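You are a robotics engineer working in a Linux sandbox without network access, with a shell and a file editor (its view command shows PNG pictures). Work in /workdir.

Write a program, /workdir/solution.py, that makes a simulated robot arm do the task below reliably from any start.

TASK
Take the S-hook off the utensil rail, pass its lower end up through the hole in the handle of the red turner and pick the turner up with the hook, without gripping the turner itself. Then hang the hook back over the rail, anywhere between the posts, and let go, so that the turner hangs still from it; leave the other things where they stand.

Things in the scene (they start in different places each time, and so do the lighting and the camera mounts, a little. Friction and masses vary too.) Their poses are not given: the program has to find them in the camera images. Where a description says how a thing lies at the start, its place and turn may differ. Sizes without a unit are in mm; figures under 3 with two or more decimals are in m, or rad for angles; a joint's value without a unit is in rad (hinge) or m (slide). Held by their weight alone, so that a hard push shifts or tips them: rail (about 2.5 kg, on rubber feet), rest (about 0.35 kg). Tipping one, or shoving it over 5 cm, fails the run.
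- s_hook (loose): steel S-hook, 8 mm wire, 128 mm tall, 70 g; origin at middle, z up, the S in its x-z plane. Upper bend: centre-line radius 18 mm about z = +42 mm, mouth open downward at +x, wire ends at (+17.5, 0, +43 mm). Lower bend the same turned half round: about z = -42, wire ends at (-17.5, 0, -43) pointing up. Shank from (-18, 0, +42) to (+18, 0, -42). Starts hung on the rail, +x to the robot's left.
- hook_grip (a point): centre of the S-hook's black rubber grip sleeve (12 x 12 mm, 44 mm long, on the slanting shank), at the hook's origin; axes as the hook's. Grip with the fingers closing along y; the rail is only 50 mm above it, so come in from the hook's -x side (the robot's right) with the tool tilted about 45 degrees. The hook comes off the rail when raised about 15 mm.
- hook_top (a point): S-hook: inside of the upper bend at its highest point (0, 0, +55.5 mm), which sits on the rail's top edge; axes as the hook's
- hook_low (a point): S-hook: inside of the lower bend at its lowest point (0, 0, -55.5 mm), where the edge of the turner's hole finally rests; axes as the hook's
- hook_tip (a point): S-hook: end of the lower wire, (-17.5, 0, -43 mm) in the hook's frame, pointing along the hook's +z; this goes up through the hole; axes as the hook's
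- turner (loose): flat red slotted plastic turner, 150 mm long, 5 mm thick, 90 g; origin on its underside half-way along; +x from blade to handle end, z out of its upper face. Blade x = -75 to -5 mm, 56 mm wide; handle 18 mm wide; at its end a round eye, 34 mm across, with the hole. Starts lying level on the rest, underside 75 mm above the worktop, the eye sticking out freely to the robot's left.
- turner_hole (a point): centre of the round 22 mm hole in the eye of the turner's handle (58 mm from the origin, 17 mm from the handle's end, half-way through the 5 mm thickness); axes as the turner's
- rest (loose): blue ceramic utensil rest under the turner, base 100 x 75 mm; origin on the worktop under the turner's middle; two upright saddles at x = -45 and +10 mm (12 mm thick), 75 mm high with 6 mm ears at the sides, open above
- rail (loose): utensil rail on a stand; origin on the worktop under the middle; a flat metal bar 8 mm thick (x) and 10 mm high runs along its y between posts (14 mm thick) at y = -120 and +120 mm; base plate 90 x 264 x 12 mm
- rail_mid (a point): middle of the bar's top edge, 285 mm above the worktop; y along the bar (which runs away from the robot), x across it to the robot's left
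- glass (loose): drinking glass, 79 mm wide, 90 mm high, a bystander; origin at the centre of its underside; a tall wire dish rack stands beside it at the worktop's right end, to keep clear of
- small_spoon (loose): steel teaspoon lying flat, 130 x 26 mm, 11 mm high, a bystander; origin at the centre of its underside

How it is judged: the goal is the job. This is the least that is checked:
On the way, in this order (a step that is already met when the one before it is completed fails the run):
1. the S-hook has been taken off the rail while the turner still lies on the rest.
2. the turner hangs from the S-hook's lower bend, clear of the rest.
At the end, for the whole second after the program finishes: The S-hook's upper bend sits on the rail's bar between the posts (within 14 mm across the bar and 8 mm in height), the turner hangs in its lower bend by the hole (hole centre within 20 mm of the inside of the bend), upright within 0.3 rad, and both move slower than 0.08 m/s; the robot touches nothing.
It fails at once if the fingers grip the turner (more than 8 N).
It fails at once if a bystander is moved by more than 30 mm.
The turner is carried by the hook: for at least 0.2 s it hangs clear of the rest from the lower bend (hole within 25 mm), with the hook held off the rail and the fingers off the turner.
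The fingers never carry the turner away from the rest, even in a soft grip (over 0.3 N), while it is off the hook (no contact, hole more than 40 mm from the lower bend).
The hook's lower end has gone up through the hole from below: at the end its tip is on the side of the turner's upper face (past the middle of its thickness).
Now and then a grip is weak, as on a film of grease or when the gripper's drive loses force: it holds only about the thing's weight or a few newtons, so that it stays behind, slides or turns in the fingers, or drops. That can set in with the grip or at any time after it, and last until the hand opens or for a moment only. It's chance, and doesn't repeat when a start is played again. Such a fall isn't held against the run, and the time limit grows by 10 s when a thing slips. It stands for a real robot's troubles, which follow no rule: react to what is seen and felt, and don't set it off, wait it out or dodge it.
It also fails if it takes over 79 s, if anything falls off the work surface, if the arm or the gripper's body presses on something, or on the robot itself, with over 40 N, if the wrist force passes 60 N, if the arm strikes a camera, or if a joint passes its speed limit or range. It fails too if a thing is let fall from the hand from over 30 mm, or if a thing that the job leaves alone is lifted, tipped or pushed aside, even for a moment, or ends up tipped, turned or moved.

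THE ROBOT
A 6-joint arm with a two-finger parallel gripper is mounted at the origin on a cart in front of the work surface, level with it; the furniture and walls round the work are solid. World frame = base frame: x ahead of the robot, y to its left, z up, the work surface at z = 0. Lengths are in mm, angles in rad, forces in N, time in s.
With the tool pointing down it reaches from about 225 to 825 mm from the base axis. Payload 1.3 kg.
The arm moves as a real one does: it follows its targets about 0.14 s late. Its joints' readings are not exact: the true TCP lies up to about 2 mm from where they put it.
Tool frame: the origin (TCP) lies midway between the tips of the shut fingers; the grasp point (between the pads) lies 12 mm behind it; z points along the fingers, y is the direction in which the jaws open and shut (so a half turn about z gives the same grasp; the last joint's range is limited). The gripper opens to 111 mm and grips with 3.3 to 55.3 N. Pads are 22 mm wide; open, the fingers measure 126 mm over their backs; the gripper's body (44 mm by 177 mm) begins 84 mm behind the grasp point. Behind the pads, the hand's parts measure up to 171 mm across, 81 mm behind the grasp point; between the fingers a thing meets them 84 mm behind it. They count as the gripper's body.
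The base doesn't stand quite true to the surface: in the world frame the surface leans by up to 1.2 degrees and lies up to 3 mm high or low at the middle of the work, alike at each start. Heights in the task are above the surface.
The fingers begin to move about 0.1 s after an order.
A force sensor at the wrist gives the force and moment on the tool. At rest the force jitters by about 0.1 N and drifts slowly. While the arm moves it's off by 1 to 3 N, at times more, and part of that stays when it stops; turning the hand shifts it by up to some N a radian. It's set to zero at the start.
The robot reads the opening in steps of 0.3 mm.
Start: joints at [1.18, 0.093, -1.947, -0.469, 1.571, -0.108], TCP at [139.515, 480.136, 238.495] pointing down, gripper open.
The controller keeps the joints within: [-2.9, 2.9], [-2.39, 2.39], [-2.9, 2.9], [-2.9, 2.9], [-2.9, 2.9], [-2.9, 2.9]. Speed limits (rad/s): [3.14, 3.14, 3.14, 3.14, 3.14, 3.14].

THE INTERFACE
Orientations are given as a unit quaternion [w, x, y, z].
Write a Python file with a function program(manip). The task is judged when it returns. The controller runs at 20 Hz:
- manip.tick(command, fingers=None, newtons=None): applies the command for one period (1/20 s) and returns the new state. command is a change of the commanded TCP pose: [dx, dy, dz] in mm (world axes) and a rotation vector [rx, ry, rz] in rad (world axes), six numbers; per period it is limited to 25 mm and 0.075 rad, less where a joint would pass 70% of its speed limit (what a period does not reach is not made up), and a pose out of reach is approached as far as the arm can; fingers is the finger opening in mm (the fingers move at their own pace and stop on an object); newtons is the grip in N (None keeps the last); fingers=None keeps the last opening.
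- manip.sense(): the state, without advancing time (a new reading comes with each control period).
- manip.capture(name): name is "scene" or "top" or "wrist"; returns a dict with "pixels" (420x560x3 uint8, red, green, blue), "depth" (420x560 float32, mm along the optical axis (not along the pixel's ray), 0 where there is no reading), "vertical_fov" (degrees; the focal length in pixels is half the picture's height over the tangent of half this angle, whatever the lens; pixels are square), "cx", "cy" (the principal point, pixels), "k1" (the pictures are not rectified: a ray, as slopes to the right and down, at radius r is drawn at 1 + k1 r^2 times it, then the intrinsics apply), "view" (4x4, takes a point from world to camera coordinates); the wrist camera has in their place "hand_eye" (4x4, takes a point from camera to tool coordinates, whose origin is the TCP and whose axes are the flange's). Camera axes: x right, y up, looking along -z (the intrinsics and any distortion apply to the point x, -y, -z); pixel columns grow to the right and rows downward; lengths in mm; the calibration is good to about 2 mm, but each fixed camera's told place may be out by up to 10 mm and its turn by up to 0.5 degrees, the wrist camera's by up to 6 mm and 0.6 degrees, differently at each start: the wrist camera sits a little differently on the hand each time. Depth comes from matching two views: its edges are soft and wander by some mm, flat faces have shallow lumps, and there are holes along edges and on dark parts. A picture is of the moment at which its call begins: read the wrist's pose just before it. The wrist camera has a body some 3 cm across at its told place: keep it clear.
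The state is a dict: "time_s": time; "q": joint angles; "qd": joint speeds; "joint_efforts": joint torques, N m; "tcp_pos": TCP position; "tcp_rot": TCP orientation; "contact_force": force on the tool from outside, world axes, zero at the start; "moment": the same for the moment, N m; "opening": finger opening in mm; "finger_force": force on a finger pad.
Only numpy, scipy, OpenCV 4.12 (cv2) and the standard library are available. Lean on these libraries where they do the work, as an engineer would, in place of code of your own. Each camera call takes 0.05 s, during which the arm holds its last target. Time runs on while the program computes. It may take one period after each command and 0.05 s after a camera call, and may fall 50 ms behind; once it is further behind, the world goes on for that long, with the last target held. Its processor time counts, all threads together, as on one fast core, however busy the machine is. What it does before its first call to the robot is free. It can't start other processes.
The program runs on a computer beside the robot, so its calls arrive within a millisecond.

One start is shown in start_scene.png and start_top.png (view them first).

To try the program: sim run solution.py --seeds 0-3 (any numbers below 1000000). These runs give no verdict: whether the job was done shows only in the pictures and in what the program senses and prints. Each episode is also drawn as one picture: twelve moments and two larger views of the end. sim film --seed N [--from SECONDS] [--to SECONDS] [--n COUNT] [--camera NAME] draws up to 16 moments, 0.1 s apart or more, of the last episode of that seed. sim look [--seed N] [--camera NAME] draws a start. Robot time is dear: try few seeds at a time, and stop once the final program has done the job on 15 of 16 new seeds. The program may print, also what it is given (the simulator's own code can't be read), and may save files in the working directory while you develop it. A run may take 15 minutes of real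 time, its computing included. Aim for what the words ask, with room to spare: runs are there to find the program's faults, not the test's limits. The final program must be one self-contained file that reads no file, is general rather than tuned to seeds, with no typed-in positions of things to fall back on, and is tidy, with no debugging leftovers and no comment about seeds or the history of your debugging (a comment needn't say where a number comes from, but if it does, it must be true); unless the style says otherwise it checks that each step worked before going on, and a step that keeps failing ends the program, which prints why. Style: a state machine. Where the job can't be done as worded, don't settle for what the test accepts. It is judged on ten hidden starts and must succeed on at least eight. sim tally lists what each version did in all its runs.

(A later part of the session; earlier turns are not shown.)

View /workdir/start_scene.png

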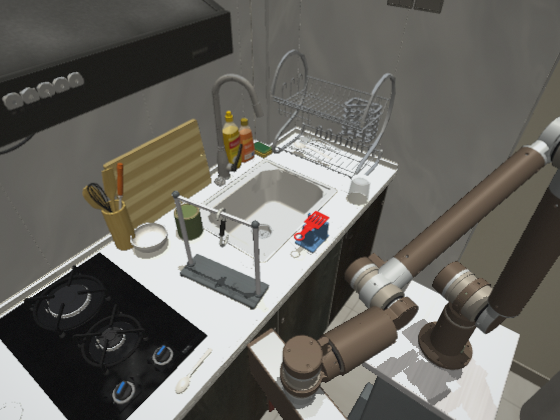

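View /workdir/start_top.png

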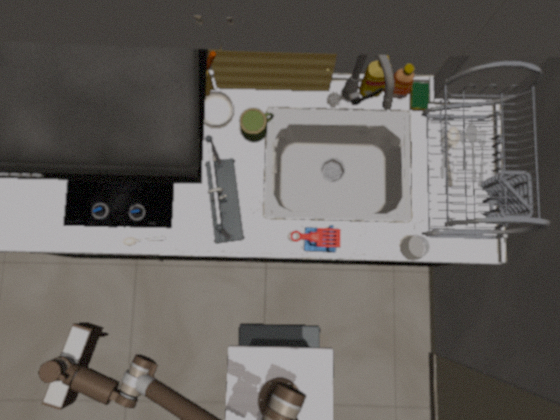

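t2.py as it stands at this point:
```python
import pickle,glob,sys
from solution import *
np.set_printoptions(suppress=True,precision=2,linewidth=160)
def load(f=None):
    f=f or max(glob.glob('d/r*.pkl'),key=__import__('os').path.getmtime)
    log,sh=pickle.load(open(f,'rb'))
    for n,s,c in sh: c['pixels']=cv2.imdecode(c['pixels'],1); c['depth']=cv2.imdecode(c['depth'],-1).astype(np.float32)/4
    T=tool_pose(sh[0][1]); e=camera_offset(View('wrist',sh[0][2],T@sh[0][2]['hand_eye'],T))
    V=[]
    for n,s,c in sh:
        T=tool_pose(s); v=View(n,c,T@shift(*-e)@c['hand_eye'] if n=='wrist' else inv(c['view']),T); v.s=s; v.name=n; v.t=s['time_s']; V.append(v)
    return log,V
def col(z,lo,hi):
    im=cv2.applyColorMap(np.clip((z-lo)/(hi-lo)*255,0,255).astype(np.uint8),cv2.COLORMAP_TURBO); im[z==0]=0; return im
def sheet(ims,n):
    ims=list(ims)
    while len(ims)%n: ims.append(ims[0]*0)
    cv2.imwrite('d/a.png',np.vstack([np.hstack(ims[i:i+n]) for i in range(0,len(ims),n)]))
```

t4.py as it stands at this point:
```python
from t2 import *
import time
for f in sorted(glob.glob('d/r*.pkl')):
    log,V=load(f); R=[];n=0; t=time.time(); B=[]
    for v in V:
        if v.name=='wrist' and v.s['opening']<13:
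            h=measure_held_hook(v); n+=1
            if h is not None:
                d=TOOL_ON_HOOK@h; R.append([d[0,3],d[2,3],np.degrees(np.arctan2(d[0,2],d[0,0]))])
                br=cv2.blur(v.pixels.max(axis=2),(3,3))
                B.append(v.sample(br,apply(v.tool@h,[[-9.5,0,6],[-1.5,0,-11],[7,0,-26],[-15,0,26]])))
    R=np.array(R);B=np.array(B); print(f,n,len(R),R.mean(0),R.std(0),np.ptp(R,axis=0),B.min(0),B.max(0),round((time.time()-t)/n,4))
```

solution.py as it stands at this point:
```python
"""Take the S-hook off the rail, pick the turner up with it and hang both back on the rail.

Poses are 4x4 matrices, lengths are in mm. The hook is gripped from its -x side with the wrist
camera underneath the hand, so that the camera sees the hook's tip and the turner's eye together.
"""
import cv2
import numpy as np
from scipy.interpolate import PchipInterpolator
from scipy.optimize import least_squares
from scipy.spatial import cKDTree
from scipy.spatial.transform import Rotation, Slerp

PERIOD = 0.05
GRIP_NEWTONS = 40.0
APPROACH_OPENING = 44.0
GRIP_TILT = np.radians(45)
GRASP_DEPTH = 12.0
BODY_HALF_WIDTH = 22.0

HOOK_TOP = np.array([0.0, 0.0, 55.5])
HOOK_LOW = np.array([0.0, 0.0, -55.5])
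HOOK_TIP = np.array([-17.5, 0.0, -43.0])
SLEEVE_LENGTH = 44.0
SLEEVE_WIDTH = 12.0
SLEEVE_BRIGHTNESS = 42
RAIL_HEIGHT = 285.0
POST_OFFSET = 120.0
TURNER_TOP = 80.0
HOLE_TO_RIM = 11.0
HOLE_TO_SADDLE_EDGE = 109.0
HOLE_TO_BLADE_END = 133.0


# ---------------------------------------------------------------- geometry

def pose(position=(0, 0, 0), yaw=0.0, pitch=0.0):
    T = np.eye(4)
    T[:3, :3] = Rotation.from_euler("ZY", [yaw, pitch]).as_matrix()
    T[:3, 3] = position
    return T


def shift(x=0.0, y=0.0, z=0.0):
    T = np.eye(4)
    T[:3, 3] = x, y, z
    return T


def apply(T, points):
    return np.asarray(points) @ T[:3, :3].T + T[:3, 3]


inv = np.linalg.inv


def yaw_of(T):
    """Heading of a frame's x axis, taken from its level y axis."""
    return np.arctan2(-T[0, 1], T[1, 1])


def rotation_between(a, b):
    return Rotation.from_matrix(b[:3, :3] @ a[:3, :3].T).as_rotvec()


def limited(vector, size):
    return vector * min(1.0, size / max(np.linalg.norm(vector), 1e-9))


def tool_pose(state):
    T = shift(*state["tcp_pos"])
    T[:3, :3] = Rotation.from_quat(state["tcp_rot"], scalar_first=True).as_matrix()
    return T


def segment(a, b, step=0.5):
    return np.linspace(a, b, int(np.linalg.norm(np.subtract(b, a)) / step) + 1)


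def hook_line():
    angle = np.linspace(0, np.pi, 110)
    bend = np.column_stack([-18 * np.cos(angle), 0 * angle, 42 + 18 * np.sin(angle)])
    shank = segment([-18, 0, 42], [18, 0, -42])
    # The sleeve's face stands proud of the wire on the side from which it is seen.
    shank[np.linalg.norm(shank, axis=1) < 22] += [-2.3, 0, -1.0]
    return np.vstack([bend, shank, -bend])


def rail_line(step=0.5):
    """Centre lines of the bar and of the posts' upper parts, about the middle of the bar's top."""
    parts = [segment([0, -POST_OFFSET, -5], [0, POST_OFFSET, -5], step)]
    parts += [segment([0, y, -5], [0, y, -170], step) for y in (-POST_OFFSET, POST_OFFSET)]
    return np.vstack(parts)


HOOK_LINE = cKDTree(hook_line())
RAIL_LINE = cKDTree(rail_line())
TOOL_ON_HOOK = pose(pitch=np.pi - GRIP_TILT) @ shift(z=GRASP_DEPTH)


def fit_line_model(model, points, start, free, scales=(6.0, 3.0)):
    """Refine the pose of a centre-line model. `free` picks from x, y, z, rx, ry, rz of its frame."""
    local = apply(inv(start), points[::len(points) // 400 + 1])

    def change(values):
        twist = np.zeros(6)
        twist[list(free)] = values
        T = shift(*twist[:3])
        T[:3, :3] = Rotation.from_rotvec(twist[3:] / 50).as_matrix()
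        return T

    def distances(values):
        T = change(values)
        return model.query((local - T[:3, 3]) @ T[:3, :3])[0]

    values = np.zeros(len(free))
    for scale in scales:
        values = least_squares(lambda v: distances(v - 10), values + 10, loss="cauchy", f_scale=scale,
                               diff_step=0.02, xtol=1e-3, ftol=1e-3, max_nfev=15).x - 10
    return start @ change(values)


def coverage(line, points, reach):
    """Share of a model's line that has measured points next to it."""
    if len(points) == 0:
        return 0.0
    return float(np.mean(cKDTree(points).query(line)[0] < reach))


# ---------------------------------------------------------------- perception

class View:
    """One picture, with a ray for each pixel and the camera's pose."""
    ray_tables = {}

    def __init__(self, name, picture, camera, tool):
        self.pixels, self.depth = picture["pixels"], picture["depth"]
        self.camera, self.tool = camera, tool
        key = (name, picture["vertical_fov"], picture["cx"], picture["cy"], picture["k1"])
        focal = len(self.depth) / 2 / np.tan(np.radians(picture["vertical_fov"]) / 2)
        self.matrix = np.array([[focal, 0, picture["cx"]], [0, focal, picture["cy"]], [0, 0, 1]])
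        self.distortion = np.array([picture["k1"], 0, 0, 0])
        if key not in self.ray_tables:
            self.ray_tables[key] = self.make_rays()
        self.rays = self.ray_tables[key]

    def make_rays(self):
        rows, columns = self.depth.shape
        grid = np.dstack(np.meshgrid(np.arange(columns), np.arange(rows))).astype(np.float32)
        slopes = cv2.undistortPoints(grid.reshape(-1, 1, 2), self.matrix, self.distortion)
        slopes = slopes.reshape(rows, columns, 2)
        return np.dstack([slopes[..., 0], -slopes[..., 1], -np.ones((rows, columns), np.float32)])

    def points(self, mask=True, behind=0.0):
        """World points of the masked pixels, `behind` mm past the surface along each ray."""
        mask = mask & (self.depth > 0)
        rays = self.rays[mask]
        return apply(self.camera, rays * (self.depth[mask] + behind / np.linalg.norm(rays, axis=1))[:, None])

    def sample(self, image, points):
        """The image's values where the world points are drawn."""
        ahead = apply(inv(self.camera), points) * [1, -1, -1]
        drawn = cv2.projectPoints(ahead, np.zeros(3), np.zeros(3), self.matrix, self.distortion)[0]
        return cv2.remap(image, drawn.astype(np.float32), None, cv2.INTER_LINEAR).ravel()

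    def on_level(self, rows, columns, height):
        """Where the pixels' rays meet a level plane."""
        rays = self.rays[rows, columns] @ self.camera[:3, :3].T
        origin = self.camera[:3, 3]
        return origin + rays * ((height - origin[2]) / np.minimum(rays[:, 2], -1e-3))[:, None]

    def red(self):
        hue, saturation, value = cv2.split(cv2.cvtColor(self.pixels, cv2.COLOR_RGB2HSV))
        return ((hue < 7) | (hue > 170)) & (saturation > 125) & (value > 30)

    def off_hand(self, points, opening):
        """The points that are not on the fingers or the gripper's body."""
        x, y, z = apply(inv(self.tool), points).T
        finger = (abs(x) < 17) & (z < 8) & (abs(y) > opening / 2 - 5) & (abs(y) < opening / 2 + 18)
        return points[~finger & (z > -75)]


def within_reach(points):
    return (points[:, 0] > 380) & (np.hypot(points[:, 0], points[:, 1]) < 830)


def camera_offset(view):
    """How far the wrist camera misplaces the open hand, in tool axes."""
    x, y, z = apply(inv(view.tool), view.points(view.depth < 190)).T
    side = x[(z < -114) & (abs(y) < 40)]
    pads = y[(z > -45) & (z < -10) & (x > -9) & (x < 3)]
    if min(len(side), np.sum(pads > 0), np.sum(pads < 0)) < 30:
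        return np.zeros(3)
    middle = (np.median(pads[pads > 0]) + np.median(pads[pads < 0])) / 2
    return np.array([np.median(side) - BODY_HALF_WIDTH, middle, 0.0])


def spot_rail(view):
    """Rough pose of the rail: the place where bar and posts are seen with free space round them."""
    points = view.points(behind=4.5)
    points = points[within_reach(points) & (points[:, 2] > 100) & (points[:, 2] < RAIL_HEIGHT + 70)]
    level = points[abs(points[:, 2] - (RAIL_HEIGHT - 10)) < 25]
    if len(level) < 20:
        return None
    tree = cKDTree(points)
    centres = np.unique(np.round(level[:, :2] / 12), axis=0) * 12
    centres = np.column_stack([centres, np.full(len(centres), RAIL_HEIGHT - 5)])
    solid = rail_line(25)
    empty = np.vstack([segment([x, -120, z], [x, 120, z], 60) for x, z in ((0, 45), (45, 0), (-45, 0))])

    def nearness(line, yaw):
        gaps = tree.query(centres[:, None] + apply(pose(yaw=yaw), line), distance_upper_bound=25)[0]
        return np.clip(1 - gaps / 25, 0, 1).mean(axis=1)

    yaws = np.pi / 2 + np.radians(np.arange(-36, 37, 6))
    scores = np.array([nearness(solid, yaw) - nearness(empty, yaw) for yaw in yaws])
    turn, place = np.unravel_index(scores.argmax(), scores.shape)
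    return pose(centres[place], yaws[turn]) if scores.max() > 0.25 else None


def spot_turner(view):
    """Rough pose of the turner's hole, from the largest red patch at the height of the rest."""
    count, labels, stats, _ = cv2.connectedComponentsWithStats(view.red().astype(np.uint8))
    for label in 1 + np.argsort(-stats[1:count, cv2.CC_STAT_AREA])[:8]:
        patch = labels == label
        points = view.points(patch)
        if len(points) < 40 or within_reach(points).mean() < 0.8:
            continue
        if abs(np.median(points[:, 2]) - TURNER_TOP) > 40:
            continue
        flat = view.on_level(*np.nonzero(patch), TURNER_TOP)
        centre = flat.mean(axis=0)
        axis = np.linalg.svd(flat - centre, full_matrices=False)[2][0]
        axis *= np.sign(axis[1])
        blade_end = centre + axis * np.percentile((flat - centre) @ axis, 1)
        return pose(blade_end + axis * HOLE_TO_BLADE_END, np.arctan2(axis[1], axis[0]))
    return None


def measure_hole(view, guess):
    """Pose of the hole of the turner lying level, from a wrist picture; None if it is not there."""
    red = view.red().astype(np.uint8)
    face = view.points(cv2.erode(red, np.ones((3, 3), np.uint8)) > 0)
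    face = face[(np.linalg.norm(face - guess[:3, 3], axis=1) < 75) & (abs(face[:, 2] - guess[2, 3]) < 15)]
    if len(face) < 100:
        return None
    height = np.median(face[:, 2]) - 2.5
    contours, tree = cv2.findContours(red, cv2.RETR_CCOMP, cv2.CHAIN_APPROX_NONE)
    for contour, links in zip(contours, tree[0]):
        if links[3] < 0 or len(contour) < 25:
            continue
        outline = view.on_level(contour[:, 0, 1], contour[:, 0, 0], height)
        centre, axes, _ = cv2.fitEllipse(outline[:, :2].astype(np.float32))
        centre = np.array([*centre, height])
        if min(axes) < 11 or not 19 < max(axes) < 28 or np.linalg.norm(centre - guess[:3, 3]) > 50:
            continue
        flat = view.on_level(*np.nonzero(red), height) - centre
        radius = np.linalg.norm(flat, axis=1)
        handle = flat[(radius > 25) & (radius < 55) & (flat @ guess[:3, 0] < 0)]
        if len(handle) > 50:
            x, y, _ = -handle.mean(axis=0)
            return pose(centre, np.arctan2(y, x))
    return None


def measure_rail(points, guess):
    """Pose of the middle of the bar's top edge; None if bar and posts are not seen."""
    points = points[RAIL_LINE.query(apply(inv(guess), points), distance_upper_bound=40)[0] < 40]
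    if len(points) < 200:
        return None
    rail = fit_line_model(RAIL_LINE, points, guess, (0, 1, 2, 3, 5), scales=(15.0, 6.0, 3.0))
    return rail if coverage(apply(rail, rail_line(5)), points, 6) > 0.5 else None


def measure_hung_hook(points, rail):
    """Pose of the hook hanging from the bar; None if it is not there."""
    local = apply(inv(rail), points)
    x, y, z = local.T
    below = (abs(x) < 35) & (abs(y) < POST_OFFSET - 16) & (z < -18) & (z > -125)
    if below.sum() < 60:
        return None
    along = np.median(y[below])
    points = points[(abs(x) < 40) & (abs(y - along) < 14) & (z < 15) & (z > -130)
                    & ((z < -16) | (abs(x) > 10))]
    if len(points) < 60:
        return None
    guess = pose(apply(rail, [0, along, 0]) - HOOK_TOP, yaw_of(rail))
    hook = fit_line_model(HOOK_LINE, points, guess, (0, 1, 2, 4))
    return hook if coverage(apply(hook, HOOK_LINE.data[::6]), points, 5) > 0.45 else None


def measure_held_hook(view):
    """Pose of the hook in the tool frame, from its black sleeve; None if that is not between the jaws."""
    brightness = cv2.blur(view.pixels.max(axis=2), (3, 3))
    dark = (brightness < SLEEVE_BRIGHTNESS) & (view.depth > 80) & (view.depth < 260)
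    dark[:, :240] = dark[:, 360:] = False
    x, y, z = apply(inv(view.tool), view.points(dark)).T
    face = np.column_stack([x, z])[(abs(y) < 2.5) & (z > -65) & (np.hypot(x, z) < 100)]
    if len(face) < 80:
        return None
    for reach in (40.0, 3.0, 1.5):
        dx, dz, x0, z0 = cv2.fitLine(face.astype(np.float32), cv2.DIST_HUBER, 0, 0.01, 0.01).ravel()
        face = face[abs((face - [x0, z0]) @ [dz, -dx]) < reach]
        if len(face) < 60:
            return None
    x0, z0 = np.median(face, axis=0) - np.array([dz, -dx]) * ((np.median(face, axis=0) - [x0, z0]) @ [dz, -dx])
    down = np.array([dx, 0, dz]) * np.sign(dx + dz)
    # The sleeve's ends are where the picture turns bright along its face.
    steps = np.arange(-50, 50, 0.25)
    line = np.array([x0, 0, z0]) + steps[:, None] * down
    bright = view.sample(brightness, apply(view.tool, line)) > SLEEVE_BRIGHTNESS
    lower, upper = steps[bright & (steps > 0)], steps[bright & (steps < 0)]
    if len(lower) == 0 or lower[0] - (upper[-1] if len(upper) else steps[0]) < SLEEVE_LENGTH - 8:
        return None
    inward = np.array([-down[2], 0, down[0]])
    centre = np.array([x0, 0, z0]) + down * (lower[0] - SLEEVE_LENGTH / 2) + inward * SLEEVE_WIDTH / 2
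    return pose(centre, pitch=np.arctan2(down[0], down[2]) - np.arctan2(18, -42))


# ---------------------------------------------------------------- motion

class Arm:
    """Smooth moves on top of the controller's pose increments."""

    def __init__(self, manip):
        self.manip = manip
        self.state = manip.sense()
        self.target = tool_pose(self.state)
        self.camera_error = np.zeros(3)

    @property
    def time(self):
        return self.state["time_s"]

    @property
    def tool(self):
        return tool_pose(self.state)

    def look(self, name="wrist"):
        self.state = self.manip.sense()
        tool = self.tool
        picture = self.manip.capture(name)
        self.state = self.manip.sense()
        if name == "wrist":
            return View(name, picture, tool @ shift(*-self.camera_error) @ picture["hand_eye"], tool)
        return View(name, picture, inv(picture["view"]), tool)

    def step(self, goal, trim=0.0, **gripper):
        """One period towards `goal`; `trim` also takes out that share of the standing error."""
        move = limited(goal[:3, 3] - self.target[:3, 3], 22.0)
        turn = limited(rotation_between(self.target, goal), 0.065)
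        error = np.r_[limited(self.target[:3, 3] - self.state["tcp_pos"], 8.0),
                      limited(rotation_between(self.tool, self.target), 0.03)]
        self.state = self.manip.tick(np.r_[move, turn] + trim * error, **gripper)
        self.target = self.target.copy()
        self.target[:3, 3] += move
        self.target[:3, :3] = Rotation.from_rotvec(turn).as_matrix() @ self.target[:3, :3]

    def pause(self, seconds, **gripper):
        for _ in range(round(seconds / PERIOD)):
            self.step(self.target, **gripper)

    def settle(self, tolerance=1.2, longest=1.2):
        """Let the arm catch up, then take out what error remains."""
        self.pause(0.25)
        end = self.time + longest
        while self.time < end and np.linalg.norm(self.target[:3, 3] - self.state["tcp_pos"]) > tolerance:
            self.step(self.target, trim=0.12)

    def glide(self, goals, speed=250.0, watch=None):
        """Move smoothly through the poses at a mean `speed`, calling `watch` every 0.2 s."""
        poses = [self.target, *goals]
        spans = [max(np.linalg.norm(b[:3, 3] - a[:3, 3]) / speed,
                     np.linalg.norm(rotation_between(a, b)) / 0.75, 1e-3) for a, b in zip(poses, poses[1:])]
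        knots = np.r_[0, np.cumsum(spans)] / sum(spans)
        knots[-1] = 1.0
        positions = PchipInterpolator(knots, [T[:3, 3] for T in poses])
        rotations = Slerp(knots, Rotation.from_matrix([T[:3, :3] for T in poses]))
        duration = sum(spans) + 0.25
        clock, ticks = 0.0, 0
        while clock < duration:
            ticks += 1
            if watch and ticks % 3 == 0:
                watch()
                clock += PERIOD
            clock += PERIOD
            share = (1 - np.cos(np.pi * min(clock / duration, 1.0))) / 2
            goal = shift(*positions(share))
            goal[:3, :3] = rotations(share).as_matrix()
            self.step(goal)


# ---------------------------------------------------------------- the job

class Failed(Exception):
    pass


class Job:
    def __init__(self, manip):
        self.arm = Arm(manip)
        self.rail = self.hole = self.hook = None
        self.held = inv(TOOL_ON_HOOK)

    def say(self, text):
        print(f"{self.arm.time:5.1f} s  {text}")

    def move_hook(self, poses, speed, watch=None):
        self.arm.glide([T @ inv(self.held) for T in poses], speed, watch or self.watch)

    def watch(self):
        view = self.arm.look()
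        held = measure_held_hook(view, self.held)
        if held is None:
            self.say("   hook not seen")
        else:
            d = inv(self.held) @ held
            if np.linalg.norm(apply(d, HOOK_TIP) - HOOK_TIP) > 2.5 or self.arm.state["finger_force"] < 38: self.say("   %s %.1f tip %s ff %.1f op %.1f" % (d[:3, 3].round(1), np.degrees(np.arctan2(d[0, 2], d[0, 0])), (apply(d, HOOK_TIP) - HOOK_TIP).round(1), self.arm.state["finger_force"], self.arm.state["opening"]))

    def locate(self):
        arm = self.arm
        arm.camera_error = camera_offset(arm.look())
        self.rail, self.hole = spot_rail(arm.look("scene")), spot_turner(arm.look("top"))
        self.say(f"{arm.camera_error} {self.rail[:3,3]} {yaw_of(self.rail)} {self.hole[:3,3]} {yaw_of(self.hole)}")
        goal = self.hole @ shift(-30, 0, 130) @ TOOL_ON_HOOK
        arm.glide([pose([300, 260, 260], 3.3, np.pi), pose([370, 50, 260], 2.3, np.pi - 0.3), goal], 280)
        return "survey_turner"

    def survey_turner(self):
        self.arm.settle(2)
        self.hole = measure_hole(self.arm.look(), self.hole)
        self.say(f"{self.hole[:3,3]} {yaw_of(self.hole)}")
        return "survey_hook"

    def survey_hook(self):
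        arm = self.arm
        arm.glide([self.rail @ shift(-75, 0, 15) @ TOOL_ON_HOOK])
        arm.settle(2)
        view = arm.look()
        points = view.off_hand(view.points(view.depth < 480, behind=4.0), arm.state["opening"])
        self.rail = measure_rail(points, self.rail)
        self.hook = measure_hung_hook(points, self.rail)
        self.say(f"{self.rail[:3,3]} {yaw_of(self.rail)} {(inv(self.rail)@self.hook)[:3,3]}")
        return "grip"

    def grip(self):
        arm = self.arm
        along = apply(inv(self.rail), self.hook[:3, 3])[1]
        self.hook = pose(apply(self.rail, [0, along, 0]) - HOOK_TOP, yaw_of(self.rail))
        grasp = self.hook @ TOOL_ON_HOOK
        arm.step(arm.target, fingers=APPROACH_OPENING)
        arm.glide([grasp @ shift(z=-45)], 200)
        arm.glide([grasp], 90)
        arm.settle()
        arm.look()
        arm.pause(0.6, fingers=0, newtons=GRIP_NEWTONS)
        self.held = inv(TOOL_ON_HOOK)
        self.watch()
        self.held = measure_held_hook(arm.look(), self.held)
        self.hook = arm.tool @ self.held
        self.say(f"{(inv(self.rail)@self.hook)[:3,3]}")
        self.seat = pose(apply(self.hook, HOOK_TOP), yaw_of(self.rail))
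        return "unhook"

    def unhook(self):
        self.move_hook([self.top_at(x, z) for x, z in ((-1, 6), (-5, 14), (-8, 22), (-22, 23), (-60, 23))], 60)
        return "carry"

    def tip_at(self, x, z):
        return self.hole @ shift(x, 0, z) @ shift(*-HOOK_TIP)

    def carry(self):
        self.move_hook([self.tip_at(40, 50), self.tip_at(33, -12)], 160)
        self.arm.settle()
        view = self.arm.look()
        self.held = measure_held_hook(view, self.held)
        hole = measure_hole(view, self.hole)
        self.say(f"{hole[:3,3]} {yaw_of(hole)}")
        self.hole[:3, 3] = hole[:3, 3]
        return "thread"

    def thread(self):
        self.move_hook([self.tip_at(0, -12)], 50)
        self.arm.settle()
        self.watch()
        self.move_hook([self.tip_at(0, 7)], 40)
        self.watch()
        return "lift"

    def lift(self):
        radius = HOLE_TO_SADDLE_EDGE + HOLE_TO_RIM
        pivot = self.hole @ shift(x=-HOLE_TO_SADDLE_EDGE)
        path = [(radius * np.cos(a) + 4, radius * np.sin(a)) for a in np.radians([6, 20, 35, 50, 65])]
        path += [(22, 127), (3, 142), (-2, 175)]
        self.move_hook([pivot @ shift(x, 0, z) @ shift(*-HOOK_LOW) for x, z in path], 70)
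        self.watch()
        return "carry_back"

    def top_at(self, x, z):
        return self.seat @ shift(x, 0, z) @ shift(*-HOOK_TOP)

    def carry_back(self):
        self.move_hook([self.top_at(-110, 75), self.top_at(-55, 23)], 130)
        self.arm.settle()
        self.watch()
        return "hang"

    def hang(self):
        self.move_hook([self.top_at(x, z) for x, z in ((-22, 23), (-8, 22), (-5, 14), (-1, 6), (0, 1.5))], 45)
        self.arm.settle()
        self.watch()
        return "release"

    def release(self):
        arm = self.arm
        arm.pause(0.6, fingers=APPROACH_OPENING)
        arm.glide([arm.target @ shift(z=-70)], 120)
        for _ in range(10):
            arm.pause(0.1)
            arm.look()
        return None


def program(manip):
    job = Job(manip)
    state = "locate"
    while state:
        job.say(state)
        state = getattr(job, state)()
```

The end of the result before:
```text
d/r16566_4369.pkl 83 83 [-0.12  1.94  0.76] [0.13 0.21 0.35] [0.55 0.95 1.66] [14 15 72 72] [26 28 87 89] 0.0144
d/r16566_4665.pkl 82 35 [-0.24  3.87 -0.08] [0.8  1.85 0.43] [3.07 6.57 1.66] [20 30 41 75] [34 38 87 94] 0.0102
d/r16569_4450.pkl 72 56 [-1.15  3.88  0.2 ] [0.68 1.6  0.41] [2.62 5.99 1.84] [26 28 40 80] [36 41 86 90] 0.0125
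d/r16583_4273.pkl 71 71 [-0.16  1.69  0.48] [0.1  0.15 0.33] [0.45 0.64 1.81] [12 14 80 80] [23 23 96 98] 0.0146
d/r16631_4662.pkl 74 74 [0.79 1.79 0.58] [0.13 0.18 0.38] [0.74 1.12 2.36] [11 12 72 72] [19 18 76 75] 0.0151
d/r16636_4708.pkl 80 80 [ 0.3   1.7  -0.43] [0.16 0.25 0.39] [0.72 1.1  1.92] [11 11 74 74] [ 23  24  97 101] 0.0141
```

```bash
cd /workdir; python3 - <<'E'
from t2 import *
np.set_printoptions(linewidth=250)
for f in sorted(glob.glob('d/r*.pkl')):
    log,V=load(f); V=[v for v in V if v.name=='wrist' and v.s['opening']<13]
    for v in V[::25]:
        br=cv2.blur(v.pixels.max(axis=2),(3,3)); s=np.arange(-34,36,2.)
        line=np.outer(s,[.394,0,-.919])+np.array([-.919,0,-.394])*6
        print(v.sample(br,apply(v.tool@inv(TOOL_ON_HOOK),line)))
    print()
E
```

```text
[86 87 88 87 85 64 23 23 24 23 25 24 22 19 23 20 20 23 23 25 23 22 23 25 24 21 23 56 88 87 86 87 87 87 87]
[76 74 74 75 74 52 17 20 18 20 17 18 19 14 15 15 19 20 18 19 20 21 17 20 21 20 20 45 76 74 75 75 74 74 74]
[83 83 83 83 84 58 21 20 23 23 24 22 21 22 22 20 20 23 20 21 25 26 21 22 24 23 23 52 83 83 82 82 83 84 84]
[87 89 86 87 88 63 23 22 24 23 24 23 24 23 23 21 22 25 23 24 23 22 22 23 23 22 22 56 87 86 86 88 88 87 87]

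[ 99  98  98  99 100  55  34  34  36  34  37  37  39  40  40  39  43  42  43  45  46  46  46  47  48  49  55  94 103 101 102 103 102 102 103]
[80 78 77 80 80 41 23 24 23 26 27 26 29 30 31 31 35 34 39 38 41 41 41 43 46 47 55 82 89 88 89 89 90 91 91]
[85 84 84 84 83 45 28 21 28 24 28 27 25 29 30 30 31 32 32 32 34 37 37 38 39 40 44 80 89 88 90 90 90 90 92]
[ 98  98  98  98  99  58  33  33  35  36  35  40  37  39  42  40  43  43  45  47  46  47  47  50  51  51  57  95 103 102 103 103 103 103 103]

[89 90 91 90 91 57 32 30 30 33 33 32 31 32 32 33 33 30 30 30 28 29 29 30 28 28 30 64 89 89 90 89 89 89 90]
[86 86 87 86 87 53 31 31 30 31 31 35 35 36 38 38 38 39 41 43 42 43 41 43 45 46 46 73 93 93 94 94 94 95 95]
[87 87 88 88 89 53 28 27 28 29 29 32 29 31 34 33 34 34 36 37 36 37 38 37 38 39 40 71 94 93 92 92 93 94 94]

[93 93 94 93 93 67 23 21 19 20 17 19 20 21 17 17 20 20 19 19 19 19 17 21 20 18 19 48 92 94 94 94 94 93 92]
[86 86 86 86 86 60 20 15 16 17 20 20 18 17 18 20 17 18 18 17 17 19 19 17 18 17 17 45 83 85 85 85 86 86 86]
[89 89 90 89 91 62 22 16 14 18 21 20 16 19 18 19 20 21 19 21 19 18 19 18 16 17 17 46 89 90 90 89 89 89 90]

[74 74 74 73 75 35 14 14 14 16 15 14 16 15 14 17 15 12 13 13 16 14 15 17 14 12 26 65 74 74 75 73 73 74 72]
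[74 73 73 74 75 35 18 13 16 15 15 13 13 14 14 16 17 17 17 17 16 14 13 15 15 15 21 62 75 74 74 74 74 74 79]
[74 75 75 73 74 35 20 14 13 15 12 14 14 12 17 15 14 16 16 18 17 15 16 14 13 13 21 62 74 73 74 73 74 74 73]

[98 95 96 96 96 50 22 19 19 19 20 21 20 19 19 18 19 19 20 19 18 17 17 17 20 17 27 72 97 97 95 96 96 96 97]
[78 79 78 79 80 39 19 13 17 18 15 10 17 14 15 13 15 18 13 12 17 15 13 13 14 11 11 57 80 80 79 78 79 79 79]
[87 87 86 86 88 45 21 15 16 15 15 19 16 16 17 18 17 17 15 16 16 15 16 18 17 14 18 63 88 87 87 88 88 87 87]
[100  99  99  98 100  53  24  21  19  24  18  17  19  20  21  19  23  21  20  21  18  19  18  18  19  19  22  74 101  99  99 100 101 101 100]
```

```bash
cd /workdir; python3 - <<'E'
s=open('solution.py').read()
a=s.index('def measure_held_hook'); b=s.index('# ---------------------------------------------------------------- motion')
s=s[:a]+'''def fit_straight(points):
    """A point in the middle of the straight run of points in the tool's x-z plane, and its direction."""
    for reach in (15.0, 4.0, 2.0):
        if len(points) < 60:
            return None
        dx, dz, x, z = cv2.fitLine(points[:, ::2].astype(np.float32), cv2.DIST_HUBER, 0, 0.01, 0.01).ravel()
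        origin, direction = np.array([x, 0, z]), np.array([dx, 0, dz]) * np.sign(dx + dz)
        points = points[abs((points - origin) @ [dz, 0, -dx]) < reach]
    return origin, direction


def measure_held_hook(view):
    """Pose of the hook in the tool frame, from its black sleeve; None if that is not between the jaws."""
    brightness = cv2.blur(view.pixels.max(axis=2), (3, 3))
    dark = (brightness < 68) & (view.depth > 80) & (view.depth < 260)
    dark[:, :240] = dark[:, 360:] = False
    points = apply(inv(view.tool), view.points(dark))
    x, y, z = points.T
    points = points[(abs(y) < 2.5) & (z > -65) & (np.hypot(x, z) < 90)]
    step = 0.25
    along = np.arange(-60, 60, step)
    length, margin = round((SLEEVE_LENGTH + 2) / step), round(3 / step)
    for _ in range(2):
        face = fit_straight(points)
        if face is None:
            return None
        origin, down = face
        # Along the face, the sleeve is a dark stretch of known length between two runs of bright wire.
        profile = view.sample(brightness, apply(view.tool, origin + along[:, None] * down)).clip(0, 110) * 1.0
        template = np.r_[np.full(margin, 0.5 / margin), np.full(length, -1 / length), np.full(margin, 0.5 / margin)]
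        contrast = np.correlate(profile, template)
        if contrast.max() < 18:
            return None
        near_end = contrast.argmax() + length
        rise = np.diff(profile[near_end:near_end + 2 * margin]).clip(0) ** 2 + 1e-9
        end = along[near_end] + step * np.average(np.arange(len(rise)) + 0.5, weights=rise)
        middle = origin + down * (end - SLEEVE_LENGTH / 2)
        points = points[abs((points - middle) @ down) < SLEEVE_LENGTH / 2 - 3]
    inward = np.array([-down[2], 0, down[0]])
    return pose(middle + inward * SLEEVE_WIDTH / 2, pitch=np.arctan2(down[0], down[2]) - np.arctan2(18, -42))


'''+s[b:]
s=s.replace("SLEEVE_BRIGHTNESS = 42\n","")
open('solution.py','w').write(s)
E
python3 t4.py
```

```text
d/r16566_4369.pkl 83 83 [-0.02  1.59  0.55] [0.11 0.12 0.41] [0.54 0.61 1.9 ] [14 15 72 71] [26 27 90 89] 0.0149
d/r16566_4665.pkl 82 82 [ 0.69  1.6  -0.52] [0.11 0.13 0.36] [0.45 0.49 1.93] [22 32 81 74] [ 40  50 106  99] 0.0151
d/r16569_4450.pkl 72 72 [-0.26  1.69 -0.02] [0.12 0.15 0.42] [0.63 0.74 2.28] [27 27 87 80] [36 45 95 91] 0.0147
d/r16583_4273.pkl 71 71 [-0.1   1.38  0.32] [0.11 0.11 0.36] [0.51 0.5  1.45] [12 14 80 80] [23 23 98 97] 0.0151
d/r16631_4662.pkl 74 74 [0.78 1.72 0.35] [0.12 0.13 0.39] [0.69 0.64 2.19] [11 12 72 72] [19 18 76 75] 0.0144
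d/r16636_4708.pkl 80 80 [ 0.33  1.46 -0.68] [0.13 0.15 0.38] [0.69 0.82 1.73] [11 11 74 74] [ 22  24  99 100] 0.0142
```

```bash
cd /workdir; python3 - <<'E'
s=open('solution.py').read()
a=s.index('# ---------------------------------------------------------------- motion')
s=s[:a]+'''def turner_points(view, hook):
    """Red points round the hook's lower bend and beyond it, in the hook's frame."""
    red = cv2.erode(view.red().astype(np.uint8), np.ones((3, 3), np.uint8)) > 0
    points = apply(inv(hook), view.points(red & (view.depth < 480)))
    return points[(points[:, 2] < -26) & (np.linalg.norm(points - HOOK_LOW, axis=1) < 175)]


def eye_in_bend(points):
    """Whether the turner's eye is seen on both sides of the wire in the lower bend."""
    eye = points[np.linalg.norm(points - HOOK_LOW, axis=1) < 24]
    return min(np.sum(eye[:, 1] > 5), np.sum(eye[:, 1] < -5)) >= 5


def hanging_blade(points):
    """Middle of the blade of a turner that hangs from the lower bend; None if none does."""
    blade = points[np.linalg.norm(points - HOOK_LOW, axis=1) > 85]
    if len(blade) < 100 or not eye_in_bend(points):
        return None
    middle = blade.mean(axis=0)
    return middle if np.hypot(*middle[:2]) < 0.5 * (HOOK_LOW[2] - middle[2]) else None


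# ---------------------------------------------------------------- motion

class Setback(Exception):
    """A step did not work; the job can go on from that step's recovery state."""


class Failed(Exception):
    """The job cannot go on."""


class Arm:
    """Smooth, force-guarded moves on top of the controller's pose increments."""

    def __init__(self, manip):
        self.manip = manip
        self.state = manip.sense()
        self.target = tool_pose(self.state)
        self.steered = np.eye(4)  # the frame that paths are given for, in the tool frame
        self.camera_error = np.zeros(3)
        self.usual_force = np.array(self.state["contact_force"])
        self.pressed_periods = 0

    @property
    def time(self):
        return self.state["time_s"]

    @property
    def tool(self):
        return tool_pose(self.state)

    def look(self, name="wrist"):
        tool = tool_pose(self.manip.sense())
        picture = self.manip.capture(name)
        self.state = self.manip.sense()
        if name == "wrist":
            return View(name, picture, tool @ shift(*-self.camera_error) @ picture["hand_eye"], tool)
        return View(name, picture, inv(picture["view"]), tool)

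    def step(self, goal, trim=0.0, **gripper):
        """One period towards the tool pose `goal`; `trim` also takes out that share of the standing error."""
        move = limited(goal[:3, 3] - self.target[:3, 3], 24.0)
        turn = limited(rotation_between(self.target, goal), 0.07)
        error = np.r_[limited(self.target[:3, 3] - self.state["tcp_pos"], 8.0),
                      limited(rotation_between(self.tool, self.target), 0.03)]
        self.state = self.manip.tick(np.r_[move, turn] + trim * error, **gripper)
        self.target[:3, 3] += move
        self.target[:3, :3] = Rotation.from_rotvec(turn).as_matrix() @ self.target[:3, :3]
        extra = self.state["contact_force"] - self.usual_force
        self.usual_force += 0.08 * extra
        self.pressed_periods = self.pressed_periods + 1 if np.linalg.norm(extra) > CONTACT_NEWTONS else 0

    def pause(self, seconds, **gripper):
        for _ in range(round(seconds / PERIOD)):
            self.step(self.target, **gripper)

    def halt(self):
        """Give up the part of the move that the arm has not made yet."""
        self.step(self.tool)

    def settle(self, tolerance=1.2, watch=None):
        """Let the arm catch up, then take out what error remains."""
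        goal, start = self.target @ self.steered, self.time
        while self.time < start + 1.4:
            caught_up = self.time > start + 0.24
            if caught_up and np.linalg.norm(self.target[:3, 3] - self.state["tcp_pos"]) < tolerance:
                return
            if watch:
                watch()
            self.step(goal @ inv(self.steered), trim=caught_up * (0.22 if watch else 0.12))

    def glide(self, goals, speed=250.0, watch=None):
        """Move smoothly through the poses at a mean `speed`; `watch` takes a picture before each command."""
        poses = [self.target @ self.steered, *goals]
        interval = 2 * PERIOD if watch else PERIOD
        turn_rate = 0.04 / interval
        spans = [max(np.linalg.norm(b[:3, 3] - a[:3, 3]) / speed,
                     np.linalg.norm(rotation_between(a, b)) / turn_rate, 1e-3) for a, b in zip(poses, poses[1:])]
        knots = np.r_[0, np.cumsum(spans)]
        positions = PchipInterpolator(knots, [T[:3, 3] for T in poses])
        rotations = Slerp(knots, Rotation.from_matrix([T[:3, :3] for T in poses]))
        phases = np.linspace(0, np.pi, int((knots[-1] + 0.25) / interval) + 2)[1:]
        for knot in knots[-1] * (1 - np.cos(phases)) / 2:
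            if watch:
                watch()
            goal = shift(*positions(knot))
            goal[:3, :3] = rotations(knot).as_matrix()
            self.step(goal @ inv(self.steered))
            if self.pressed_periods >= 3:
                self.give_way()
                raise Setback("the hand met an obstacle")

    def give_way(self):
        """Yield a little to an unexpected force."""
        push = self.state["contact_force"] - self.usual_force
        self.step(shift(*limited(push, 3.0)) @ self.tool)
        self.pause(0.3)
        self.usual_force, self.pressed_periods = np.array(self.state["contact_force"]), 0


# ---------------------------------------------------------------- the job

class Job:
    """The state machine: each state is a method that returns the name of the next one."""

    RECOVERY = {
        "locate": "locate", "approach": "approach", "survey_turner": "survey_turner",
        "survey_hook": "survey_hook", "grip": "release", "unhook": "hang", "carry": "carry_back",
        "thread": "back_out", "lift": "back_out", "back_out": "back_out", "carry_back": "carry_back",
        "hang": "carry_back", "release": "release", "verify": "verify",
    }

    def __init__(self, manip):
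        self.arm = Arm(manip)
        self.state = "locate"
        self.rail = self.hole = self.hook = None  # world poses, as last measured
        self.seat = None  # where the hook's top lay on the bar
        self.held = None  # the hook in the tool frame
        self.squeeze = GRIP_NEWTONS
        self.slipped = False  # the present grip has shown itself weak
        self.loaded = False  # the turner has left the rest
        self.unseen = 0

    def run(self):
        setbacks = Counter()
        while self.state != "done":
            self.say(self.state)
            try:
                self.state = getattr(self, self.state)()
            except Setback as reason:
                setbacks[self.state] += 1
                if setbacks[self.state] >= MAX_TRIES:
                    raise Failed(f"{self.state} keeps failing: {reason}") from None
                self.say(f"setback: {reason}")
                self.state = "carry_back" if self.state == "lift" and self.loaded else self.RECOVERY[self.state]

    def say(self, text):
        print(f"{self.arm.time:5.1f} s  {text}")

    # ---- the hook in the hand

    def take_as_held(self, held):
        """Steer by this pose of the hook, making up for a turn in the fingers only as far as the hand has room."""
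        self.held = held
        turned = pitch_of(TOOL_ON_HOOK @ held)
        excess = turned - np.clip(turned, -TILT_ALLOWANCE, TILT_ALLOWANCE)
        self.arm.steered = held @ shift(z=BEND_CENTRE) @ pose(pitch=-excess) @ shift(z=-BEND_CENTRE)

    def watch(self):
        """Look at the hook in the hand. A weak grip is tightened and, on the way out, turns the job back."""
        arm = self.arm
        view = arm.look()
        held = measure_held_hook(view) if arm.state["opening"] > 5 else None
        self.unseen = self.unseen + 1 if held is None else 0
        if arm.state["opening"] <= 5 or self.unseen >= 5:
            raise Dropped
        moved = held is not None and has_moved(self.held, held)
        if moved:
            self.take_as_held(held)
        if not self.slipped and (moved or arm.state["finger_force"] < GRIP_NEWTONS / 2):
            self.slipped = True
            self.say("the hook slips" if moved else "the fingers have lost force")
            arm.step(arm.target if self.loaded else arm.tool, newtons=FULL_NEWTONS)
        if self.slipped and not self.loaded and self.state in ("unhook", "carry", "thread", "lift"):
            raise Setback("weak grip, going back to the rail to grip again")
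        return view

    def move_hook(self, path, speed):
        self.arm.glide(path, speed, self.watch)

    def remaining(self, path):
        """The part of a path that lies ahead of the hook."""
        here = (self.arm.tool @ self.arm.steered)[:3, 3]
        corners = np.array([T[:3, 3] for T in path])
        line = np.linspace(corners[:-1], corners[1:], 20, axis=1)
        return path[1 + np.linalg.norm(line - here, axis=2).min(axis=1).argmin():]

    # ---- paths of the hook

    def hanging_path(self):
        """From beside the bar to the seat, so that the bar passes between the wire's end and the fingers."""
        sunk = np.clip((self.held[0, 3] - 2) / 8, 0, 1)
        path = (1 - sunk) * np.array(HANGING_PATH) + sunk * np.array(HANGING_PATH_SUNK)
        return [self.seat @ shift(x, 0, z) @ shift(*-HOOK_TOP) for x, z in path]

    def tip_at(self, x, z):
        """The upright hook with its tip at this place in the frame of the turner's hole."""
        return self.hole @ shift(x, 0, z) @ shift(*-HOOK_TIP)

    def lifting_path(self):
        """Swing the turner upright about the saddle under its blade, then draw it up off the rest."""
        pivot = self.hole @ shift(x=-HOLE_TO_SADDLE_EDGE)
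        radius = HOLE_TO_SADDLE_EDGE + HOLE_TO_RIM
        path = [(radius * np.cos(angle) + 4, radius * np.sin(angle)) for angle in np.radians([6, 20, 35, 50, 65])]
        path += [(22, 127), (3, 142), (-2, 175)]
        return [pivot @ shift(x, 0, z) @ shift(*-HOOK_LOW) for x, z in path]

    # ---- states

    def locate(self):
        arm = self.arm
        arm.camera_error = np.zeros(3)
        arm.camera_error = camera_offset(arm.look())
        scene = arm.look("scene")
        self.rail, self.hole = spot_rail(scene), spot_turner(arm.look("top"))
        if self.hole is None:
            self.hole = spot_turner(scene)
        if self.rail is None or self.hole is None:
            raise Setback(f"the {'rail' if self.rail is None else 'turner'} is not seen")
        return "approach"

    def approach(self):
        """Swing in front of the worktop, clear of rail and hood, turning the camera to the hand's underside."""
        self.arm.glide(self.remaining([self.arm.target, *WAY_IN, self.turner_viewpoint()]), 280)
        return "survey_turner"

    def turner_viewpoint(self):
        return self.hole @ shift(-30, 0, 130) @ TOOL_ON_HOOK

    def survey_turner(self):
        self.arm.settle(2.0)
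        hole = measure_hole(self.arm.look(), self.hole)
        if hole is None:
            self.arm.glide([self.arm.target @ shift(x=-15, z=-10)])
            raise Setback("the turner's hole is not seen")
        self.hole = hole
        return "survey_hook"

    def look_at_rail(self):
        """Measure the rail and the hook hanging from it."""
        view = self.arm.look()
        plain = cv2.dilate(view.red().astype(np.uint8), np.ones((5, 5), np.uint8)) == 0
        points = view.off_hand(view.points(plain & (view.depth < 480), behind=4.0), self.arm.state["opening"])
        rail = measure_rail(points, self.rail)
        if rail is None:
            raise Setback("the rail is not seen")
        self.rail, self.hook = rail, measure_hung_hook(points, rail)
        if self.hook is None:
            raise Setback("the hook is not seen on the rail")

    def survey_hook(self):
        arm = self.arm
        over = self.rail if self.hook is None else self.hook @ shift(*HOOK_TOP)
        arm.glide([pose(over[:3, 3], yaw_of(self.rail)) @ shift(-75, 0, 15) @ TOOL_ON_HOOK])
        arm.settle(2.0)
        self.look_at_rail()
        return "grip"

    def grip(self):
        arm = self.arm
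        grasp = self.hook @ TOOL_ON_HOOK
        arm.step(arm.target, fingers=APPROACH_OPENING)
        arm.glide([grasp @ shift(z=-45)], 200)
        arm.glide([grasp], 90)
        arm.settle()
        arm.pause(0.55, fingers=0, newtons=GRIP_NEWTONS)
        if abs(arm.state["opening"] - SLEEVE_WIDTH) > 2.5:
            raise Setback("the fingers did not close on the sleeve")
        looks = [measure_held_hook(arm.look()) for _ in range(3)]
        if any(held is None for held in looks):
            raise Setback("the sleeve is not seen between the fingers")
        mean = np.mean(looks, axis=0)
        held = pose(mean[:3, 3], pitch=pitch_of(mean))
        error = TOOL_ON_HOOK @ held
        if np.linalg.norm(error[:3, 3]) > 8 or abs(pitch_of(error)) > TILT_ALLOWANCE:
            raise Setback("the hook sits badly in the fingers")
        self.take_as_held(held)
        self.slipped, self.unseen = False, 0
        self.seat = pose(apply(arm.tool @ held, HOOK_TOP), yaw_of(self.rail))
        return "unhook"

    def unhook(self):
        self.move_hook(self.hanging_path()[-2::-1], 50)
        self.watch()
        return "carry"

    def carry(self):
        self.move_hook([self.tip_at(*ABOVE_EYE), self.tip_at(*BESIDE_EYE)], 135)
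        self.arm.settle(watch=self.watch)
        return "thread"

    def thread(self):
        hole = measure_hole(self.watch(), self.hole)
        if hole is None:
            raise Setback("the turner's hole is not seen")
        self.hole = pose(hole[:3, 3], yaw_of(self.hole))
        self.move_hook([self.tip_at(*UNDER_HOLE)], 50)
        self.arm.settle(watch=self.watch)
        self.move_hook([self.tip_at(*THROUGH_HOLE)], 40)
        self.arm.pause(0.1)
        view = self.watch()
        # Had the tip met the rim instead of the hole, the eye would have risen with it.
        hook = view.tool @ self.held
        eye = apply(inv(self.hole) @ hook, turner_points(view, hook))
        eye = eye[np.hypot(eye[:, 0], eye[:, 1]) < 30]
        tip = apply(inv(self.hole) @ hook, HOOK_TIP)
        if len(eye) < 20 or np.median(eye[:, 2]) > 6 or np.hypot(*tip[:2]) > 7:
            raise Setback("the tip did not go through the hole")
        return "lift"

    def lift(self):
        def watch_lift():
            view = self.watch()
            hook = view.tool @ self.held
            rise = apply(hook, HOOK_LOW)[2] - self.hole[2, 3]
            on_hook.append(rise < 15 or eye_in_bend(turner_points(view, hook)))
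            if not any(on_hook[-3:]):
                raise Setback("the turner does not follow the hook")
            self.loaded = self.loaded or rise > HOLE_TO_BLADE_END

        on_hook = []
        self.arm.glide(self.lifting_path(), 55, watch_lift)
        self.check_turner_hangs()
        return "carry_back"

    def check_turner_hangs(self):
        for _ in range(6):
            view = self.watch()
            if hanging_blade(turner_points(view, view.tool @ self.held)) is not None:
                return
        raise Failed("the turner does not hang from the hook")

    def back_out(self):
        """Lay the turner back on the rest and take the hook out of its eye."""
        way_in = [self.tip_at(*place) for place in (BESIDE_EYE, UNDER_HOLE, THROUGH_HOLE)] + self.lifting_path()
        way_out = self.remaining([*way_in[::-1], self.tip_at(*ABOVE_EYE)])
        if len(way_out) > 2:
            self.move_hook(way_out[:-2], 55)
            self.arm.settle(watch=self.watch)
        self.move_hook(way_out[-2:], 70)
        self.arm.settle(2.0, self.watch)
        hole = measure_hole(self.watch(), self.hole)
        if hole is None:
            raise Setback("the turner is not seen lying on the rest")
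        self.hole = hole
        return "carry_back" if self.slipped else "carry"

    def carry_back(self):
        beside = self.hanging_path()[0]
        path = [beside]
        if self.loaded and np.linalg.norm((self.arm.tool @ self.held - beside)[:3, 3]) > 120:
            path.insert(0, beside @ shift(-55, 0, 52))  # keep the blade above the rest
        self.move_hook(path, 125)
        self.arm.settle(1.5, self.watch)
        if self.loaded:
            self.check_turner_hangs()
        return "hang"

    def hang(self):
        if self.held[0, 3] > MAX_SINK:
            raise Failed("the hook has slid so far that the fingers block its mouth")
        self.move_hook(self.remaining(self.hanging_path()), 45)
        self.arm.settle(watch=self.watch)
        return "release"

    def release(self):
        arm = self.arm
        arm.steered = np.eye(4)
        arm.pause(0.5, fingers=APPROACH_OPENING)
        if arm.state["opening"] < 25:
            raise Setback("the fingers did not open")
        arm.glide([arm.target @ shift(z=-85)], 120)
        return "verify" if self.loaded else "survey_hook"

    def verify(self):
        """Check that the hook is on the bar with the turner in it, and wait for the swing to die away."""
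        arm = self.arm
        arm.pause(0.3)
        self.look_at_rail()
        blades, deadline = [], arm.time + 5
        while arm.time < deadline:
            blade = hanging_blade(turner_points(arm.look(), self.hook))
            if blade is None:
                raise Setback("the turner is not seen hanging from the hook")
            blades = [*blades[-9:], blade]
            if len(blades) == 10 and np.linalg.norm(np.ptp(blades, axis=0)) < STILL_SWING:
                self.say("the turner hangs still from the hook on the rail")
                return "done"
            arm.pause(PERIOD)
        raise Setback("the turner still swings")


def program(manip):
    job = Job(manip)
    try:
        job.run()
    except Failed as reason:
        job.say(f"stopped: {reason}")
'''
s=s.replace('''class Failed(Exception):
    """The job cannot go on."""
''','''class Dropped(Exception):
    """The hook is no longer in the hand."""


class Failed(Exception):
    """The job cannot go on."""
''')
s=s.replace('''                self.state = "carry_back" if self.state == "lift" and self.loaded else self.RECOVERY[self.state]
''','''                self.state = "carry_back" if self.state == "lift" and self.loaded else self.RECOVERY[self.state]
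            except Dropped:
                if self.state not in ("unhook", "hang"):
                    raise Failed("the hook fell out of the fingers, away from the rail") from None
                self.say("the hook left the fingers at the rail")
                self.state = "release"
''')
s=s.replace('''    def halt(self):
        """Give up the part of the move that the arm has not made yet."""
        self.step(self.tool)

''','')
s=s.replace("        self.squeeze = GRIP_NEWTONS\n","")
s=s.replace('''import cv2
''','''from collections import Counter

import cv2
''',1)
s=s.replace('''GRIP_NEWTONS = 40.0
''','''MAX_TRIES = 4
GRIP_NEWTONS = 30.0
FULL_NEWTONS = 55.0
CONTACT_NEWTONS = 6.0
''')
s=s.replace('''GRASP_DEPTH = 12''','''TILT_ALLOWANCE = np.radians(12)
GRASP_DEPTH = 12''')
s=s.replace('''SLEEVE_LENGTH = 44''','''BEND_CENTRE = 42.0
SLEEVE_LENGTH = 44''')
s=s.replace('''HOLE_TO_BLADE_END = 133.0
''','''HOLE_TO_BLADE_END = 133.0
STILL_SWING = 5.0  # range of the blade's movement within a second

# Places (x, z) of the hook's tip in the frame of the turner's hole.
ABOVE_EYE, BESIDE_EYE, UNDER_HOLE, THROUGH_HOLE = (40, 50), (33, -12), (0, -12), (0, 7)
# Places (x, z) of the hook's top about its seat on the bar. The second path keeps closer to the
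# wire's end, for a hook that has sunk in the fingers (by at most MAX_SINK, across them).
HANGING_PATH = ((-60, 23), (-22, 23), (-8, 22), (-5, 14), (-1, 6), (0, 1))
HANGING_PATH_SUNK = ((-60, 21), (-14, 20.5), (-7.5, 16.5), (-5, 11), (-1, 5), (0, 1))
MAX_SINK = 14.0
''')
s=s.replace('''def rotation_between''','''def pitch_of(T):
    """Angle of a frame that is turned about y only."""
    return np.arctan2(T[0, 2], T[0, 0])


def rotation_between''')
s=s.replace('''

def fit_line_model''','''# Tool poses on the way from the start to the worktop, in front of its edge.
WAY_IN = (pose([300, 260, 260], 3.3, np.pi), pose([370, 50, 260], 2.3, np.pi - 0.3))


def has_moved(before, after):
    """Whether two measured poses of the hook differ by more than their noise."""
    points = np.array([[0, 0, 0], HOOK_TOP, HOOK_LOW])
    return np.any(np.linalg.norm(apply(after, points) - apply(before, points), axis=1) > [1.5, 3.5, 3.5])


def fit_line_model''')
s=s.replace('''    hook = fit_line_model(HOOK_LINE, points, guess, (0, 1, 2, 4))
    return hook if coverage(apply(hook, HOOK_LINE.data[::6]), points, 5) > 0.45 else None
''','''    hook = fit_line_model(HOOK_LINE, points, guess, (0, 1, 2, 4))
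    x, along, z = apply(inv(rail) @ hook, HOOK_TOP)
    if abs(x) > 10 or abs(z) > 8 or coverage(apply(hook, HOOK_LINE.data[::6]), points, 5) < 0.4:
        return None
    # The bar fixes all but the place along it, and is seen more exactly than the thin wire.
    return pose(apply(rail, [0, along, 0]) - HOOK_TOP, yaw_of(rail))
''')
s=s.replace('''    x, along, z = apply(inv(rail) @ hook, HOOK_TOP)
''','''    x, _, z = apply(inv(rail) @ hook, HOOK_TOP)
''').replace('''    return pose(apply(rail, [0, along, 0]) - HOOK_TOP, yaw_of(rail))
''','''    along = apply(inv(rail), hook[:3, 3])[1]
    return pose(apply(rail, [0, along, 0]) - HOOK_TOP, yaw_of(rail))
''')
open('solution.py','w').write(s)
E
cat > t5.py <<'E'
from t2 import *
for f in sorted(glob.glob('d/r*.pkl')):
    log,V=load(f); out=''
    for v in V:
        if v.name=='wrist' and v.s['opening']<13:
            h=measure_held_hook(v); p=turner_points(v,v.tool@h); out+='B' if hanging_blade(p) is not None else 'e' if eye_in_bend(p) else '.'
    print(out)
    F=np.array([s['contact_force'] for s in log]); u=F[0].copy(); e=[]
    for x in F: d=x-u; u+=.08*d; e.append(np.linalg.norm(d))
    e=np.array(e); print('force',e.max(),np.minimum(e[1:],e[:-1]).max(),np.minimum(np.minimum(e[2:],e[1:-1]),e[:-2]).max())
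    r=spot_rail(V[1]); v=V[4]; r=measure_rail(v.off_hand(v.points(v.depth<480,behind=4),111),r)
    v=V[-10]; plain = cv2.dilate(v.red().astype(np.uint8), np.ones((5, 5), np.uint8)) == 0
    p=v.off_hand(v.points(plain&(v.depth<480),behind=4),44); r2=measure_rail(p,r); h=measure_hung_hook(p,r2); print((inv(r)@r2)[:3,3],(inv(r)@h)[:3,3])
    B=np.array([hanging_blade(turner_points(v,h)) for v in V[-10:]]); print(B.mean(0),np.ptp(B,axis=0))
E
python3 t5.py
```

```text
...........................eeeeeeeeeeeeeeeeeeBBBBBBBBBBBBBBBBBBBBBBBBBBBBBBBBBBBBBB
force 3.726714467182237 3.1323584871076777 2.446698946176036
[-0.31 -0.48  1.29] [ -0.35 -25.29 -54.29]
[   1.3    -2.63 -170.92] [5.87 6.12 1.21]
...........................eeeeeeeeeeeeeeeeeeBBBBBBBBBBBBBBBBBBBBBBBBBBBBBBBBBBBBB
force 4.508319660885361 3.0970442903493614 2.3875256720731
[-0.11  0.65  0.96] [ -0.26 -30.69 -54.34]
[  -0.09   -3.04 -170.7 ] [6.52 3.55 0.76]
........................eeeeeeeeeeeeeeeeeeBBBBBBBBBBBBBBBBBBBBBBBBBBBBBB
force 3.483208301085598 2.5303075780511928 2.1718089190533694
[-0.54  0.07  0.89] [ -0.55   6.06 -54.61]
[   1.37   -6.2  -169.82] [20.12  9.98  1.05]
........................eeeeeeeeeeeeeeeeeBBBBBBBBBBBBBBBBBBBBBBBBBBBBBB
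force 3.592328144930566 2.8522912342122266 2.8321380843709196
[-0.31 -0.61  1.13] [ -0.36  12.23 -54.31]
[   0.3    -0.34 -170.5 ] [8.4  8.22 0.96]
.......................eeeeeeeeeeeeeeeeeeeBBBBBBBBBBBBBBBBBBBBBBBBBBBBBBBB
force 3.4826205265711283 2.9169188905822443 2.3762951167020026
[-0.78  1.38 -0.49] [ -0.87  36.3  -56.27]
[   0.4    -2.62 -170.35] [16.03  3.84  0.88]
..........................eeeeeeeeeeeeeeeeeeBBBBBBBBBBBBBBBBBBBBBBBBBBBBBBBBBBBB
force 3.898594746173077 3.3910767602858507 3.2356980928320542
[-0.18  0.93  1.75] [ -0.26 -24.47 -53.63]
[   1.15   -3.56 -170.8 ] [2.1  2.38 0.89]
```

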